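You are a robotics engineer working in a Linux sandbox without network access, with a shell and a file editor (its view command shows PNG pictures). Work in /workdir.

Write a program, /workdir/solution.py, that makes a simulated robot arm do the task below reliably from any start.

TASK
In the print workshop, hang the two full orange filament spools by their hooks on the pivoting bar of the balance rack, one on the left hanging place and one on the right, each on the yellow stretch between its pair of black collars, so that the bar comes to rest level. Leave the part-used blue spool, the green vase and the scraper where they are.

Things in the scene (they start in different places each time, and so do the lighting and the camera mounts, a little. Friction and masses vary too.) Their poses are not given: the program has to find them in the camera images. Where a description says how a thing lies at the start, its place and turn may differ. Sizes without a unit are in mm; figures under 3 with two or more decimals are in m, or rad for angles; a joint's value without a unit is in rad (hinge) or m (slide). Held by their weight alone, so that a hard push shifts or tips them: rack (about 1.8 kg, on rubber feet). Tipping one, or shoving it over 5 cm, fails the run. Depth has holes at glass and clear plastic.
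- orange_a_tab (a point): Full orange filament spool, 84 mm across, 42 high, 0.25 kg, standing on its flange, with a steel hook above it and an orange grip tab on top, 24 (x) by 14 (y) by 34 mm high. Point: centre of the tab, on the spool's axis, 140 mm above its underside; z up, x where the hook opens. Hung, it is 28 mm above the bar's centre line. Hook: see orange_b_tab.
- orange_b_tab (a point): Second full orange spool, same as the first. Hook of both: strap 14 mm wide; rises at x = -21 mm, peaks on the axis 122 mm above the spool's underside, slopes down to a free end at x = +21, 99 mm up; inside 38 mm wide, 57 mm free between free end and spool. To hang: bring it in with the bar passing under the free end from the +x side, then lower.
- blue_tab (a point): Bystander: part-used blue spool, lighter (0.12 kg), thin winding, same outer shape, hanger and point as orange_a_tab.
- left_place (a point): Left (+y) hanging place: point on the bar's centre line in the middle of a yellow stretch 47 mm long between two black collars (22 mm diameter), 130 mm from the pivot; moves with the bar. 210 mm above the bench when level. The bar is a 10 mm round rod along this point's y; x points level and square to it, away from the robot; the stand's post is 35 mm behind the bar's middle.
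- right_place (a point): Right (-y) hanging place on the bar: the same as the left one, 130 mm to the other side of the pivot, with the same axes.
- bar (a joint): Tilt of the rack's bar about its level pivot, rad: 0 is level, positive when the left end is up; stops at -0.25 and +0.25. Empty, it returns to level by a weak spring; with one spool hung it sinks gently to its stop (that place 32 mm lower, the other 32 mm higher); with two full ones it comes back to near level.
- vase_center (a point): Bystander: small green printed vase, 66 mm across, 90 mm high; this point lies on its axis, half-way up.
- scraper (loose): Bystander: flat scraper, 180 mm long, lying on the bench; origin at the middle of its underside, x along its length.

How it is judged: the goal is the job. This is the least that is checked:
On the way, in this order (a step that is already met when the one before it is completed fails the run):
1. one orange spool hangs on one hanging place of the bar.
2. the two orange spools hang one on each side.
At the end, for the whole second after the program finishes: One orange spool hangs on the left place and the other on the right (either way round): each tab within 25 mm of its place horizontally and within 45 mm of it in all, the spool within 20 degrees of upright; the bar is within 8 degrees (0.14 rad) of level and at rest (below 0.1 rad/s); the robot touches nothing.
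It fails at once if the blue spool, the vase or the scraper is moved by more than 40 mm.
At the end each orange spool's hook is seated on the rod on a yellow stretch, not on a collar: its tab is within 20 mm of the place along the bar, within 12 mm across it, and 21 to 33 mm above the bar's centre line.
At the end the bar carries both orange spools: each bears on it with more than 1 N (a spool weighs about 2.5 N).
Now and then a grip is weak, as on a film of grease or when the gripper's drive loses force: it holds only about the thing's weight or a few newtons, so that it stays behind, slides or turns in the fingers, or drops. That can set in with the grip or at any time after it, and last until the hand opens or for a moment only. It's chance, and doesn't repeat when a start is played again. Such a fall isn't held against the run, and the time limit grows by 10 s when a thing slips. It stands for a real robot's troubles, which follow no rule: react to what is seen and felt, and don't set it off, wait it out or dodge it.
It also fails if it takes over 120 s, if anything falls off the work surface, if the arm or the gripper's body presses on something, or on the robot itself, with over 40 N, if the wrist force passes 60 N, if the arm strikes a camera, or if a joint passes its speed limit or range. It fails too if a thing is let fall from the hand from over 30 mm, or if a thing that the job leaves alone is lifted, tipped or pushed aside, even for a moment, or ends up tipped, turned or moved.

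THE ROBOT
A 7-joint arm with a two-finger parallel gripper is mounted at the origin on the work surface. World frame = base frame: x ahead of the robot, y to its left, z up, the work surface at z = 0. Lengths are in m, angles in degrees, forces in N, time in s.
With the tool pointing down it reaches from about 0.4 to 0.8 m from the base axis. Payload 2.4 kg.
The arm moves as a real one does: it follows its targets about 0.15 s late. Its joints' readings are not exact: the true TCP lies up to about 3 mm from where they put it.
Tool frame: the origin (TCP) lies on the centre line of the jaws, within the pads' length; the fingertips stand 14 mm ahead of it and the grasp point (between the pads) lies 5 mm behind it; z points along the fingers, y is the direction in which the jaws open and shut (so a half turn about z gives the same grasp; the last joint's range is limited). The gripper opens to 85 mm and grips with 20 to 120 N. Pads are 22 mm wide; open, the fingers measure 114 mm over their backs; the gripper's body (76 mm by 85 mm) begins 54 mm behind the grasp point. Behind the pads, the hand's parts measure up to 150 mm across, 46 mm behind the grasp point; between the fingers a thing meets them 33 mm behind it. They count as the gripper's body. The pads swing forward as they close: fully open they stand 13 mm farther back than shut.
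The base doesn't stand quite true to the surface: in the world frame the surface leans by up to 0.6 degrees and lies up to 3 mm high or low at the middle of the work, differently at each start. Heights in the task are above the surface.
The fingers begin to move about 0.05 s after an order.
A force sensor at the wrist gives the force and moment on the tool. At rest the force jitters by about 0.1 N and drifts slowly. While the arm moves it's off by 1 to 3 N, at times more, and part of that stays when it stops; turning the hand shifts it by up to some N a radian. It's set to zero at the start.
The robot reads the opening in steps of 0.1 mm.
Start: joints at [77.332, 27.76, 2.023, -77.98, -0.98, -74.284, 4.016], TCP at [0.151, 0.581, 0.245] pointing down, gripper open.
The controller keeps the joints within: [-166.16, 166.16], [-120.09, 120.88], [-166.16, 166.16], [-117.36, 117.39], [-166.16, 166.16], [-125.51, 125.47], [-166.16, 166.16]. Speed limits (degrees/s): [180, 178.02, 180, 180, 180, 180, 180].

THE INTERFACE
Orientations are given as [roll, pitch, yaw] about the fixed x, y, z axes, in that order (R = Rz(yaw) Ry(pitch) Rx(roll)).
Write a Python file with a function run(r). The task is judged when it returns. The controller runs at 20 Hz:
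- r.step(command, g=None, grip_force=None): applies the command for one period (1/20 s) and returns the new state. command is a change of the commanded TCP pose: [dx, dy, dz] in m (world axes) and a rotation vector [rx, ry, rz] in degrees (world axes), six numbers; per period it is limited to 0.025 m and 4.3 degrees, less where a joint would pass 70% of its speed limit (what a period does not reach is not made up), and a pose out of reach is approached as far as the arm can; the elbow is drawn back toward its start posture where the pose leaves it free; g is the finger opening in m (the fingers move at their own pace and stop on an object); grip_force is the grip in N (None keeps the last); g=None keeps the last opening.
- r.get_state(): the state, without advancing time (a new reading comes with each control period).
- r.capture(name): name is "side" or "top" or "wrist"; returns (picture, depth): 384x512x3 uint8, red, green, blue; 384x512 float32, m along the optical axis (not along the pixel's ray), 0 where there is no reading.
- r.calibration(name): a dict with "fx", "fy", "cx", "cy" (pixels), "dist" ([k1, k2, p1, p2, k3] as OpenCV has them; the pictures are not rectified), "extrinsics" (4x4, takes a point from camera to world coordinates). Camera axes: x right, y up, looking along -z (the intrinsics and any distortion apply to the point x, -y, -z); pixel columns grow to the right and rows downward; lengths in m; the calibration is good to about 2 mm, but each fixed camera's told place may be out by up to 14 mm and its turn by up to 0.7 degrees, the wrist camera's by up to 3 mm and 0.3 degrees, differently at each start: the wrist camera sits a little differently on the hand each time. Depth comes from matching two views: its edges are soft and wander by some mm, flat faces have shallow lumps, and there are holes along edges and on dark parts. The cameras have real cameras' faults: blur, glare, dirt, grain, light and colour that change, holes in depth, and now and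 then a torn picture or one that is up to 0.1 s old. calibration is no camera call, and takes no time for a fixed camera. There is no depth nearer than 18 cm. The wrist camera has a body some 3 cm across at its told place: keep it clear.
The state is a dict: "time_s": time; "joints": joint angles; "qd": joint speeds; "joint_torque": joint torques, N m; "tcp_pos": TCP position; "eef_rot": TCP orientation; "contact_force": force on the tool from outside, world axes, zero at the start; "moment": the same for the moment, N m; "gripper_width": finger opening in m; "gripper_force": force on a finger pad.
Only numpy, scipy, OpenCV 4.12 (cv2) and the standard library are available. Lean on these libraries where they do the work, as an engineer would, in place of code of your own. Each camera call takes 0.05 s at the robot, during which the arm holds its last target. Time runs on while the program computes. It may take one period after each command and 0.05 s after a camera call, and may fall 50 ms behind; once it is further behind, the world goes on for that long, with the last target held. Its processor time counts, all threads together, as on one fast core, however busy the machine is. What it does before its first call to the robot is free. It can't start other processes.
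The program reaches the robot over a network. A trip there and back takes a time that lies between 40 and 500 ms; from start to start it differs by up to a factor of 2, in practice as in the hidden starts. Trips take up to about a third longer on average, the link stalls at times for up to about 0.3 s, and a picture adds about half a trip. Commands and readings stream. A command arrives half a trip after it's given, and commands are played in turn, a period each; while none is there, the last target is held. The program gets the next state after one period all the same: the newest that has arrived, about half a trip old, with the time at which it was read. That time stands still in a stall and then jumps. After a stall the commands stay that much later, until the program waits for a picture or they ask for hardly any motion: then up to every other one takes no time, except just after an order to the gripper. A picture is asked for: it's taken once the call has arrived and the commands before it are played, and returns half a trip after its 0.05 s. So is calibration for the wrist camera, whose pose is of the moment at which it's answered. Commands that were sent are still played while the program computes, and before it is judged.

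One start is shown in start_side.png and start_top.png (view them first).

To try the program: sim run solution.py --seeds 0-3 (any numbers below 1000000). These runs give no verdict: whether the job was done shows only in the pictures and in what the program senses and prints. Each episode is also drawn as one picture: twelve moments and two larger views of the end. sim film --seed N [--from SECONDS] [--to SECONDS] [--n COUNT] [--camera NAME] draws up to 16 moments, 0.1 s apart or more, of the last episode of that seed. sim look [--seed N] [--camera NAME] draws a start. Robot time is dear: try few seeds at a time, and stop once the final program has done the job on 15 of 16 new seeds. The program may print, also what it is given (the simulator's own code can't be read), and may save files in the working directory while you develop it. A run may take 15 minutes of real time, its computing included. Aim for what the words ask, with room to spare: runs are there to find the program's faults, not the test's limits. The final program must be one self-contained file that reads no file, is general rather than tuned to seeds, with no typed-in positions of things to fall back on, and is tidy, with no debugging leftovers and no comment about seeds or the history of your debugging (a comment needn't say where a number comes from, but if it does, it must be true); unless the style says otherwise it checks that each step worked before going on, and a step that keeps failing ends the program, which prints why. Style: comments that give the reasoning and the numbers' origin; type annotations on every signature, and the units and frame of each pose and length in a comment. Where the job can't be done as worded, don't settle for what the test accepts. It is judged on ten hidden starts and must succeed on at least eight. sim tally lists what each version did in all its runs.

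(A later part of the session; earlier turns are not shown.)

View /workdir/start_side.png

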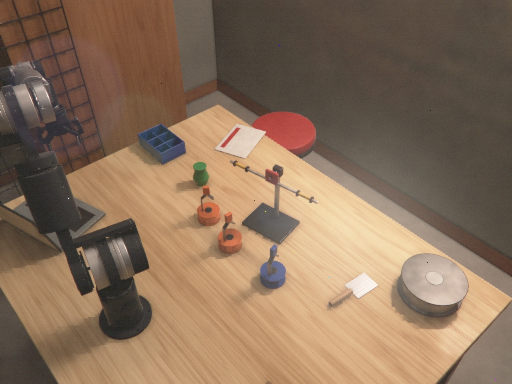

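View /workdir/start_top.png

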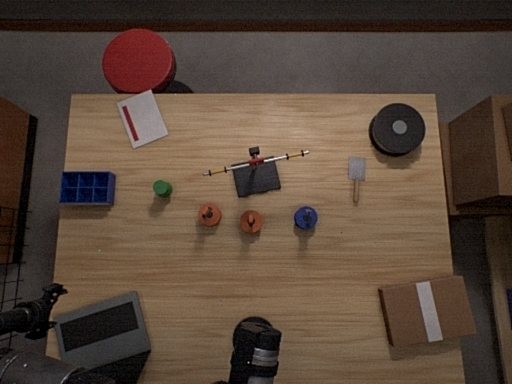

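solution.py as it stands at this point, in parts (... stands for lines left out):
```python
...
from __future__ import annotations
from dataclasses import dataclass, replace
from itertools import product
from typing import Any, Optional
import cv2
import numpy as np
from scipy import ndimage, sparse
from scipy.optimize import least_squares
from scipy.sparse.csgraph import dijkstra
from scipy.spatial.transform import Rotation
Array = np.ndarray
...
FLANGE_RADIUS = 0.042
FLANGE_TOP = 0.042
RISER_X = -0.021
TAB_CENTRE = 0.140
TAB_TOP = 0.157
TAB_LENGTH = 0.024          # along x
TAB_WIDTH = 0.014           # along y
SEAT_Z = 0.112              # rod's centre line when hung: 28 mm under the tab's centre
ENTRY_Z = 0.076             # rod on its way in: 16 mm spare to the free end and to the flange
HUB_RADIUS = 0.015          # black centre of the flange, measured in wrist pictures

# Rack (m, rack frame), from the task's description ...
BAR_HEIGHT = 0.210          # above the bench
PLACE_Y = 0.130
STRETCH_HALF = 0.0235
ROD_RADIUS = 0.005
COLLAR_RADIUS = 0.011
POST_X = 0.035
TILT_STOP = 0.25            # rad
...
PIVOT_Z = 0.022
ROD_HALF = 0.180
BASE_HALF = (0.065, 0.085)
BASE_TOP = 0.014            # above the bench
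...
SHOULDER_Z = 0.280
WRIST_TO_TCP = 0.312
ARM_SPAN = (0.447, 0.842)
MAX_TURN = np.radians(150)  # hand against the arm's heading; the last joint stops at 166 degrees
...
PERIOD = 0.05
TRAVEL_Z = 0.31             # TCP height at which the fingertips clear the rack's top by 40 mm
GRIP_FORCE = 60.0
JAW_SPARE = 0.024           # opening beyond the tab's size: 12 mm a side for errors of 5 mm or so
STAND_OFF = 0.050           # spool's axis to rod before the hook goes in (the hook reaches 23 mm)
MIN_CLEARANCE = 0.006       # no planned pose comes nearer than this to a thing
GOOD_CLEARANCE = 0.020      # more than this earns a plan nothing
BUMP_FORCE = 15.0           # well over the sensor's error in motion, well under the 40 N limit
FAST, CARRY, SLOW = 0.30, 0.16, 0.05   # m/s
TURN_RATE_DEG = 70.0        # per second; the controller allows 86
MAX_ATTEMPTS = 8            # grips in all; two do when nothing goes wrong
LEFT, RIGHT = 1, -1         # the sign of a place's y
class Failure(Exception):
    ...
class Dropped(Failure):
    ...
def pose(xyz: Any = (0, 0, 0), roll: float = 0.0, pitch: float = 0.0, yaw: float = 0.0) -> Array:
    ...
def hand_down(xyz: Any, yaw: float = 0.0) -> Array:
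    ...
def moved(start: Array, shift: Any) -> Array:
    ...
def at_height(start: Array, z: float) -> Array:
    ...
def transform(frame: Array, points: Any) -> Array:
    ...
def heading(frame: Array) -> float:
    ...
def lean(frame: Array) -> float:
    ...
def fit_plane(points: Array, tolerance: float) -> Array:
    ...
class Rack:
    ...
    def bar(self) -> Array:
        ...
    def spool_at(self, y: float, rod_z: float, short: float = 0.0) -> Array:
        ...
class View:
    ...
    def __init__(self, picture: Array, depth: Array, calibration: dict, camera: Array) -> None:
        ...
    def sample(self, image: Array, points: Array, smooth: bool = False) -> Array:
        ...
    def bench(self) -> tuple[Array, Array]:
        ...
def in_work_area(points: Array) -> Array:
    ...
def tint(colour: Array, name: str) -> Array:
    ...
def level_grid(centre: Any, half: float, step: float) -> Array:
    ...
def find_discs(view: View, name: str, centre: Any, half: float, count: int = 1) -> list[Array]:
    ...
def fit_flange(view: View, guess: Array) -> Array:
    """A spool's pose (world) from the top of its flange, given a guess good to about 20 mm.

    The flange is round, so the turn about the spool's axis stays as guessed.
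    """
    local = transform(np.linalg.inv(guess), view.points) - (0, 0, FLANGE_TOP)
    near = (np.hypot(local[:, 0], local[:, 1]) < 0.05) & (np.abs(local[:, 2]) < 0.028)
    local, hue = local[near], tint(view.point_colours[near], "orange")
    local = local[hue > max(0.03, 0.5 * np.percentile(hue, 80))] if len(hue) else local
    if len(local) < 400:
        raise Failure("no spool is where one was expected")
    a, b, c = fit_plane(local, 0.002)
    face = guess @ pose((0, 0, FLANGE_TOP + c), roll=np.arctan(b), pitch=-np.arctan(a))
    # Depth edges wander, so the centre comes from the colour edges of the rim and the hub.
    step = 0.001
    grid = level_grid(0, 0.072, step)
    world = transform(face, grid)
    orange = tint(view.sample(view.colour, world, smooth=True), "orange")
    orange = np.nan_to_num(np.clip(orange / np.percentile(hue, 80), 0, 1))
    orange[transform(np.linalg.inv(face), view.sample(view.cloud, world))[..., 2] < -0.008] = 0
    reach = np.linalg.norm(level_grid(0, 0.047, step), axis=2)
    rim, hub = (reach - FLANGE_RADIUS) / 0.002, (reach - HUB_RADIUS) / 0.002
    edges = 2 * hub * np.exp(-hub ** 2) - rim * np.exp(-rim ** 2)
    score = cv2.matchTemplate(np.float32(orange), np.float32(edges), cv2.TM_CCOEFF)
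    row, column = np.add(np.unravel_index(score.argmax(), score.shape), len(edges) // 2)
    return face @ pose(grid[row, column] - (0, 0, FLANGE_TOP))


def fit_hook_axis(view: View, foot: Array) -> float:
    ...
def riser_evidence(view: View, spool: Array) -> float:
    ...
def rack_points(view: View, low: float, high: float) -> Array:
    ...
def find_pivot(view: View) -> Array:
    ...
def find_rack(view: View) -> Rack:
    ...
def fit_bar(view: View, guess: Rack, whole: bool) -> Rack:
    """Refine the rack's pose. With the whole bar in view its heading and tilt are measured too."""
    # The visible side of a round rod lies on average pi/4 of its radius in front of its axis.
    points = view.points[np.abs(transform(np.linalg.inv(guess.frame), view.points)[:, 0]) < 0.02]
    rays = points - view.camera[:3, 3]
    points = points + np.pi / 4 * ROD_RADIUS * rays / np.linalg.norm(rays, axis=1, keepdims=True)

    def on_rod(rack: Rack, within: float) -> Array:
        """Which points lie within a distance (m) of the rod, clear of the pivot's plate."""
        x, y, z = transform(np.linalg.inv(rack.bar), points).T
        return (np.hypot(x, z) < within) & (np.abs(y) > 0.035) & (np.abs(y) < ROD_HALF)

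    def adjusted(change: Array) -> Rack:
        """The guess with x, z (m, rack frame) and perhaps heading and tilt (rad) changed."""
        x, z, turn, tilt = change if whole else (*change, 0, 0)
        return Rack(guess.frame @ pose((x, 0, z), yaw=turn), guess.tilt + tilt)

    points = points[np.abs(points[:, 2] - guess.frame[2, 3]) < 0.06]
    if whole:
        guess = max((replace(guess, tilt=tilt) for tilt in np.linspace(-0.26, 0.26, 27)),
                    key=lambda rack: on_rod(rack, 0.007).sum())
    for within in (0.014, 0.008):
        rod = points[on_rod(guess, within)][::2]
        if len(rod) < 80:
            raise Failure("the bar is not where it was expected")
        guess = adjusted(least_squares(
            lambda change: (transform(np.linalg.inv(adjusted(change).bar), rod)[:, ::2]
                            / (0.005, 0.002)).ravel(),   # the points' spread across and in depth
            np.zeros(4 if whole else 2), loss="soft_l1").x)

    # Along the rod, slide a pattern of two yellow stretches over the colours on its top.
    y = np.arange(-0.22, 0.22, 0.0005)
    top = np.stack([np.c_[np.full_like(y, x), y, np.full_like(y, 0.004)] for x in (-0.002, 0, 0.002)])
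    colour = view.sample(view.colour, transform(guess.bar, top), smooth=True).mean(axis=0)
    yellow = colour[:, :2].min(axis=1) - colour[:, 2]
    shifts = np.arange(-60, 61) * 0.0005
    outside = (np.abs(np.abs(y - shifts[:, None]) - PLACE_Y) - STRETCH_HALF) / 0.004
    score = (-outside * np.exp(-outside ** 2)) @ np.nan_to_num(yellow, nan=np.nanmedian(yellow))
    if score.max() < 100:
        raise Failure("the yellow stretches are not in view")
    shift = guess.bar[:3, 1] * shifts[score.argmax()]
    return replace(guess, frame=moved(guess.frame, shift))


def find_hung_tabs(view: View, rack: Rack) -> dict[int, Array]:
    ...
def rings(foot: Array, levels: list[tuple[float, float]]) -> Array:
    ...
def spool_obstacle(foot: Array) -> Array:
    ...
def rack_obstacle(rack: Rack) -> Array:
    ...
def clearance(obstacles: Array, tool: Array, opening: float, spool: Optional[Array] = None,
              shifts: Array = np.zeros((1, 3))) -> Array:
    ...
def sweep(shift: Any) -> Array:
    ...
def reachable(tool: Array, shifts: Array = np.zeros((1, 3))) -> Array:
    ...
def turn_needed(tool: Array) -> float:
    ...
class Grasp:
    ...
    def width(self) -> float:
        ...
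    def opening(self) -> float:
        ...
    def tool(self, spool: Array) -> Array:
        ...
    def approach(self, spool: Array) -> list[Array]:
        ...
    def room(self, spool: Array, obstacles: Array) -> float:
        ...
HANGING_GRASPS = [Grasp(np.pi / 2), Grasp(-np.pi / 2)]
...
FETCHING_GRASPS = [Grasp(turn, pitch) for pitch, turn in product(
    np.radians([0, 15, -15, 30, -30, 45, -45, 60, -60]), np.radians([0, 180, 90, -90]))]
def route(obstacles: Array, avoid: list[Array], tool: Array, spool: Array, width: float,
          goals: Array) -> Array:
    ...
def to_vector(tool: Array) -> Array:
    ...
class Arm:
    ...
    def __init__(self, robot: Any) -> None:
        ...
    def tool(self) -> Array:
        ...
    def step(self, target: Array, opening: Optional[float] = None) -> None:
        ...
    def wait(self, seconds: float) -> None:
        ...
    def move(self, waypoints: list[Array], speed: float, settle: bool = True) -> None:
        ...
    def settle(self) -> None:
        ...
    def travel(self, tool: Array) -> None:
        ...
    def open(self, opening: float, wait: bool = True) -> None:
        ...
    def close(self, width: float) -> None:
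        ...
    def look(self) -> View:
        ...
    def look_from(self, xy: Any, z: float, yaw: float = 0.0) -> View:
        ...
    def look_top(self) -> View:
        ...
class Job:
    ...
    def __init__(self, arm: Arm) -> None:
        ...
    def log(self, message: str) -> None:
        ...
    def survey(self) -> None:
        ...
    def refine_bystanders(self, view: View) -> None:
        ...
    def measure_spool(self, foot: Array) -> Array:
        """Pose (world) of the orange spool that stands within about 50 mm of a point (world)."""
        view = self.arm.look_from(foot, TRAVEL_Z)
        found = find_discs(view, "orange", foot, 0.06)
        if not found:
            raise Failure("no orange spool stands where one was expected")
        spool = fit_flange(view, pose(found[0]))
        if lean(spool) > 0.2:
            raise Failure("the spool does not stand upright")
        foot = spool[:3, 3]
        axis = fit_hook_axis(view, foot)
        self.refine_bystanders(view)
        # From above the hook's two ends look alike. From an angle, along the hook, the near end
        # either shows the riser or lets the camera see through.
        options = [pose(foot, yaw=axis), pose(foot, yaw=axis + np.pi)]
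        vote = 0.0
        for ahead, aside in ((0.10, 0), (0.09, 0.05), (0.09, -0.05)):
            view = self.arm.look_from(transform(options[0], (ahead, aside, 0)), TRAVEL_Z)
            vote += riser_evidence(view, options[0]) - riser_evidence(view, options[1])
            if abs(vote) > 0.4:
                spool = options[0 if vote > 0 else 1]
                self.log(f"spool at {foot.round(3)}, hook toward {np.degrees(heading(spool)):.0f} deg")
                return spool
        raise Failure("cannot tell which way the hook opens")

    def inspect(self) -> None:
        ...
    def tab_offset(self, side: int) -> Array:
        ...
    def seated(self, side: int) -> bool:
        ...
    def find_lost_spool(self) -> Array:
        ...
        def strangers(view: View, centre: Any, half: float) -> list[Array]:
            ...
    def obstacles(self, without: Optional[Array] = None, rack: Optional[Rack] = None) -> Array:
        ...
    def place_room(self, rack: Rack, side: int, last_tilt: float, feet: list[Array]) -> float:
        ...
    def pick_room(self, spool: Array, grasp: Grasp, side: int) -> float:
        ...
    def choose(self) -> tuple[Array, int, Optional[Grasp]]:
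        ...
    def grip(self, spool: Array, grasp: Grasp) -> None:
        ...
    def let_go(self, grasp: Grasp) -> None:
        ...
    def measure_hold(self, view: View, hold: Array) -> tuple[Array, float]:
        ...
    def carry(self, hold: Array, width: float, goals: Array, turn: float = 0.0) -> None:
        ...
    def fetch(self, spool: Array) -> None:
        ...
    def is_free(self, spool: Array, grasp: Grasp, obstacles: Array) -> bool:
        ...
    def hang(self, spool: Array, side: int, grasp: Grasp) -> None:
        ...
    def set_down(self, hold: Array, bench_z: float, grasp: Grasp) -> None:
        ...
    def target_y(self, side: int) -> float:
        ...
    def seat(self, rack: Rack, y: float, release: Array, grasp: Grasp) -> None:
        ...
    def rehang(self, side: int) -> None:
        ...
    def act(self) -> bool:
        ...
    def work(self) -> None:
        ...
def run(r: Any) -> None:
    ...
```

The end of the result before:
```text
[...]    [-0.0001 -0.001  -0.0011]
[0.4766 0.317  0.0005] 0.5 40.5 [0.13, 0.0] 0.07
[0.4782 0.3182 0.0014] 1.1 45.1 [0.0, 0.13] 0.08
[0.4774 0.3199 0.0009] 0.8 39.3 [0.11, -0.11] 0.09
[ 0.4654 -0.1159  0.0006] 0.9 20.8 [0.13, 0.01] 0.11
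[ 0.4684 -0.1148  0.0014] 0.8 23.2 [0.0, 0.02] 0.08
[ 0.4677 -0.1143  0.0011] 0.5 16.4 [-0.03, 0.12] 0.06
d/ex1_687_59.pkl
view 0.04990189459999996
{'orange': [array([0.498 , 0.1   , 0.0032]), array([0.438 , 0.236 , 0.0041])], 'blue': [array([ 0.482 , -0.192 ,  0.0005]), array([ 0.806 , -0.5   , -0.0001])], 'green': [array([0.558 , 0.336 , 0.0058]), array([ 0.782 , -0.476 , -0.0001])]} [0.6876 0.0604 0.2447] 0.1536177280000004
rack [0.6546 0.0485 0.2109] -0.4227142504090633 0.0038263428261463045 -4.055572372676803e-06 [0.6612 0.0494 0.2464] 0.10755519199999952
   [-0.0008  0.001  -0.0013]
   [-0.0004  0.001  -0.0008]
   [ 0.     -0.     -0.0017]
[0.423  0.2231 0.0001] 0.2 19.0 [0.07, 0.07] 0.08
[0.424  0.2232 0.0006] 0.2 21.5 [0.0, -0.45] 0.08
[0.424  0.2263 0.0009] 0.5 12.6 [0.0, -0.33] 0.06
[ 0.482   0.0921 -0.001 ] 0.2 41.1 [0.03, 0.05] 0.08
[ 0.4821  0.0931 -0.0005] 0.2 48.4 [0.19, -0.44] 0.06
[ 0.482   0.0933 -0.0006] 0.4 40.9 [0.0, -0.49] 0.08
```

```bash
cd /workdir; cat > t2.py <<'E'
import pickle,glob,time,numpy as np
from solution import *
rows=[]
for f in sorted(glob.glob('d/ex1*')):
    o=pickle.load(open(f,'rb'));V=[View(*x[1],x[2],x[2]['extrinsics']) for x in o]
    fd=find_discs(V[0],'orange',(0.55,0),.5,2);row=[]
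    for k,foot in zip((3,6),sorted(fd,key=lambda p:-p[1])):
        g=find_discs(V[k],'orange',foot,.06)[0]
        for j in range(3):
            s=fit_flange(V[k+j],pose(g))
            im=np.nan_to_num(V[k+j].sample(V[k+j].colour,transform(s,level_grid((0,0,.042),.05,1/3000)),True)).astype(np.uint8)[...,::-1].copy()
            for r in (42,15): 
                for a in np.arange(0,6.28,.2): cv2.circle(im,(int(150+3*r*np.cos(a)),int(150+3*r*np.sin(a))),1,(255,255,0),-1)
            row.append(im)
    rows.append(np.hstack(row))
cv2.imwrite('m.png',np.vstack(rows))
E
python3 t2.py
```

View /workdir/m.png

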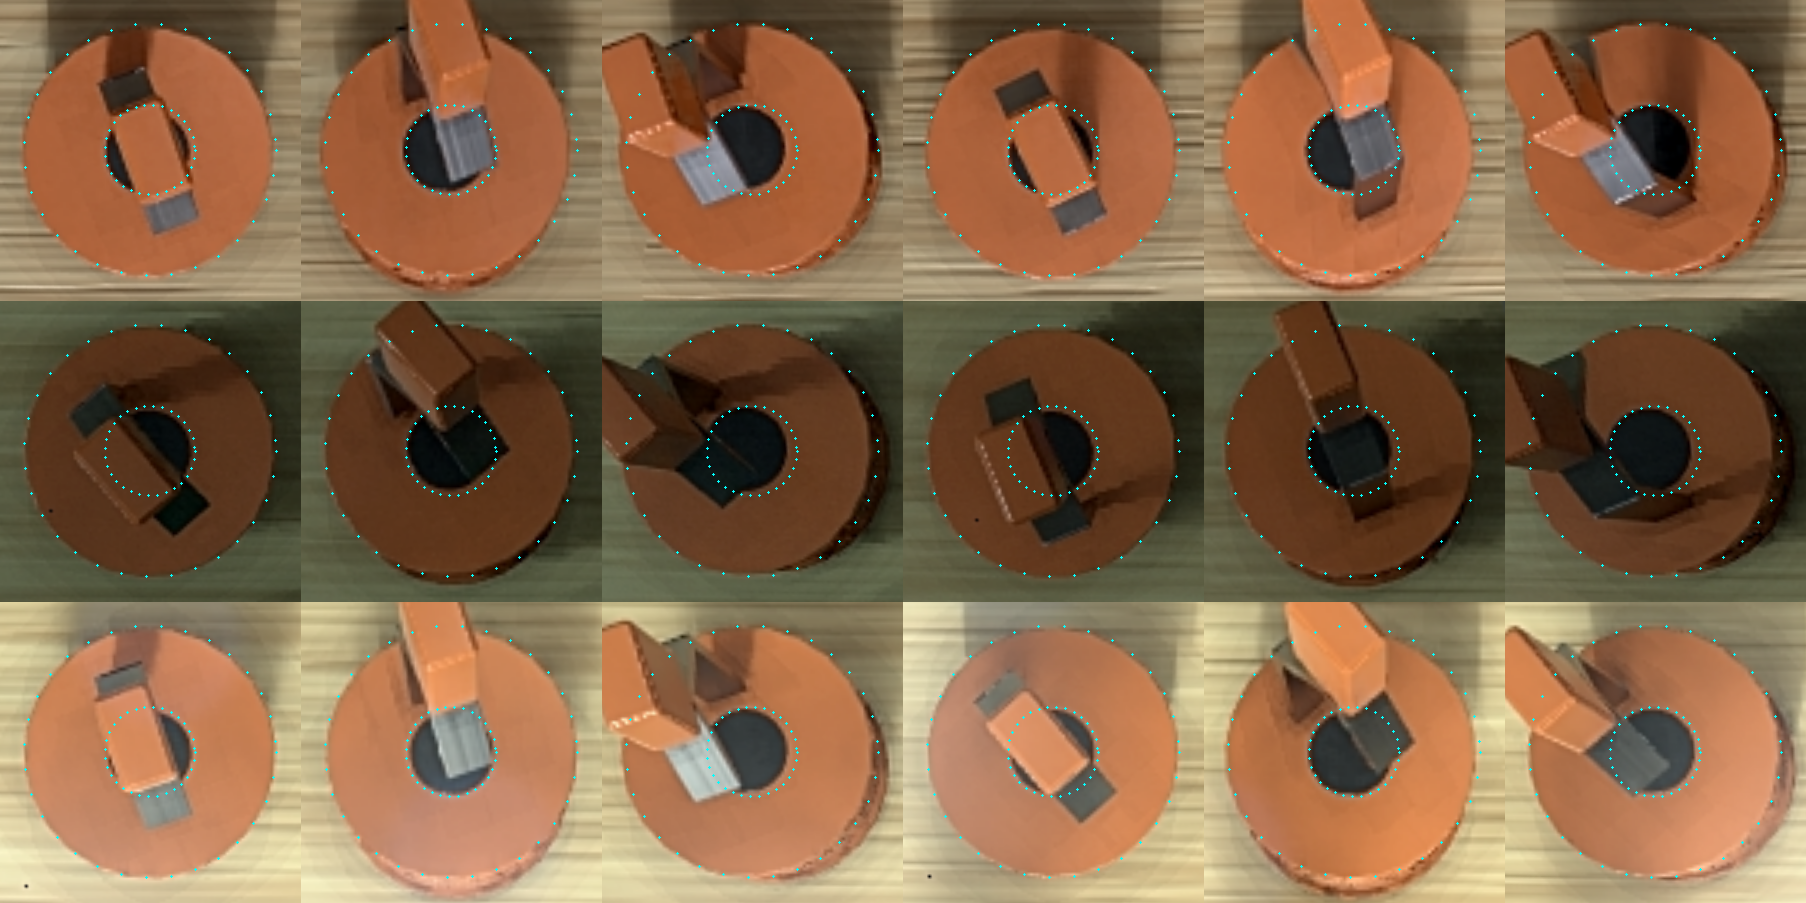

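```bash
cd /workdir; python3 - <<'E'
s=open('solution.py').read()
s=s.replace("HUB_RADIUS = 0.015 ","HUB_RADIUS = 0.014 ").replace("edges = 2 * hub","edges = 3 * hub")
s=s.replace("""        for ahead, aside in ((0.10, 0), (0.09, 0.05), (0.09, -0.05)):
            view = self.arm.look_from(transform(options[0], (ahead, aside, 0)), TRAVEL_Z)
""","""        # The hand is turned square to the hook, as the picture is widest and free of fingers that way.
        yaw = min((axis + np.pi / 2, axis - np.pi / 2), key=lambda a: turn_needed(pose(foot, yaw=a)))
        stations = sorted((transform(option, (0.17, 0, 0)) for option in options),
                          key=lambda point: abs(np.linalg.norm(point) - 0.52))   # mid-reach first
        for station in stations:
            view = self.arm.look_from(station, TRAVEL_Z, yaw)
""")
s=s.replace("""    shifts = np.arange(-60, 61) * 0.0005
""","""    seen = np.isfinite(yellow)
    yellow = np.interp(y, y[seen], yellow[seen])   # so that the picture's border makes no edge
    shifts = np.arange(-1, 1, 0.02) * (0.025 if whole else 0.015)
""").replace("@ np.nan_to_num(yellow, nan=np.nanmedian(yellow))","@ yellow")
open('solution.py','w').write(s)
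E
cat > snap.py <<'E'
import pickle,zlib
def run(r):
    c=r.calibration('top'); im=r.capture('top'); k=zlib.crc32(c['extrinsics'].tobytes())
    pickle.dump((im,c),open(f'd/top_{k}.pkl','wb')); print('KEY',k)
E
sim run snap.py --seeds 11,12,15,16,21,26,27,30,32,36,38,39 | grep -E "^seed.*ran|KEY" | paste - - | awk '{print $2,$NF}' | tr -d : > keys.txt
cat > t3.py <<'E'
import pickle
from solution import *
np.set_printoptions(precision=3,suppress=True)
for l in open('keys.txt'):
    s,k=l.split(); im,c=pickle.load(open(f'd/top_{k}.pkl','rb')); V=View(*im,c,c['extrinsics'])
    print(s,[np.array(find_discs(V,n,(0.55,0),.5,c))[...,:2].tolist().__repr__() and np.round(np.array(find_discs(V,n,(0.55,0),.5,c))[...,:2],2).tolist() for n,c in (('orange',3),('blue',2),('green',2))],find_pivot(V),len(rack_points(V,.218,.27)))
E
python3 t3.py
```

```text
11 [[[0.52, -0.24], [0.34, 0.28]], [[0.43, -0.02], [0.74, -0.5]], [[0.53, 0.4]]] [0.613 0.039 0.234] 128
12 [[[0.35, 0.26], [0.48, -0.15]], [[0.81, -0.5], [0.47, 0.06]], [[0.59, 0.4]]] [0.619 0.016 0.238] 125
15 [[[0.54, -0.05], [0.54, -0.22]], [[0.48, 0.29], [0.75, -0.5]], [[0.58, 0.38], [0.83, -0.5]]] [0.64  0.159 0.241] 114
16 [[[0.5, -0.22], [0.53, 0.33]], [[0.43, -0.02], [0.77, -0.5]], [[0.46, 0.42]]] [0.563 0.106 0.238] 138
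21 [[[0.5, 0.0], [0.53, 0.2]], [[0.48, -0.12], [0.76, -0.5]], [[0.51, 0.42]]] [ 0.655 -0.056  0.253] 133
26 [[[0.39, -0.2], [0.43, 0.12]], [[0.45, -0.01], [0.74, -0.5]], [[0.51, 0.42], [0.7, -0.5]]] [ 0.585 -0.129  0.232] 110
27 [[[0.44, -0.1], [0.56, 0.17]], [[0.39, 0.05], [0.79, -0.5]], [[0.52, 0.39]]] [ 0.575 -0.01   0.244] 78
30 [[[0.56, 0.12], [0.4, -0.23]], [[0.45, 0.2], [0.77, -0.5]], [[0.55, 0.38]]] [ 0.545 -0.088  0.22 ] 98
32 [[[0.49, 0.28], [0.48, -0.09]], [[0.51, -0.21], [0.81, -0.5]], [[0.51, 0.4], [0.78, -0.5]]] [ 0.659 -0.029  0.244] 117
36 [[[0.56, -0.25], [0.52, 0.19]], [[0.3, -0.04], [0.79, -0.5]], [[0.55, 0.38]]] [ 0.527 -0.066  0.25 ] 99
38 [[[0.42, -0.33], [0.55, 0.22]], [[0.41, -0.02], [0.76, -0.5]], [[0.55, 0.35]]] [0.57  0.003 0.239] 111
39 [[[0.44, -0.05], [0.43, 0.24]], [[0.42, -0.22], [0.79, -0.5]], [[0.57, 0.39]]] [0.558 0.066 0.242] 105
```

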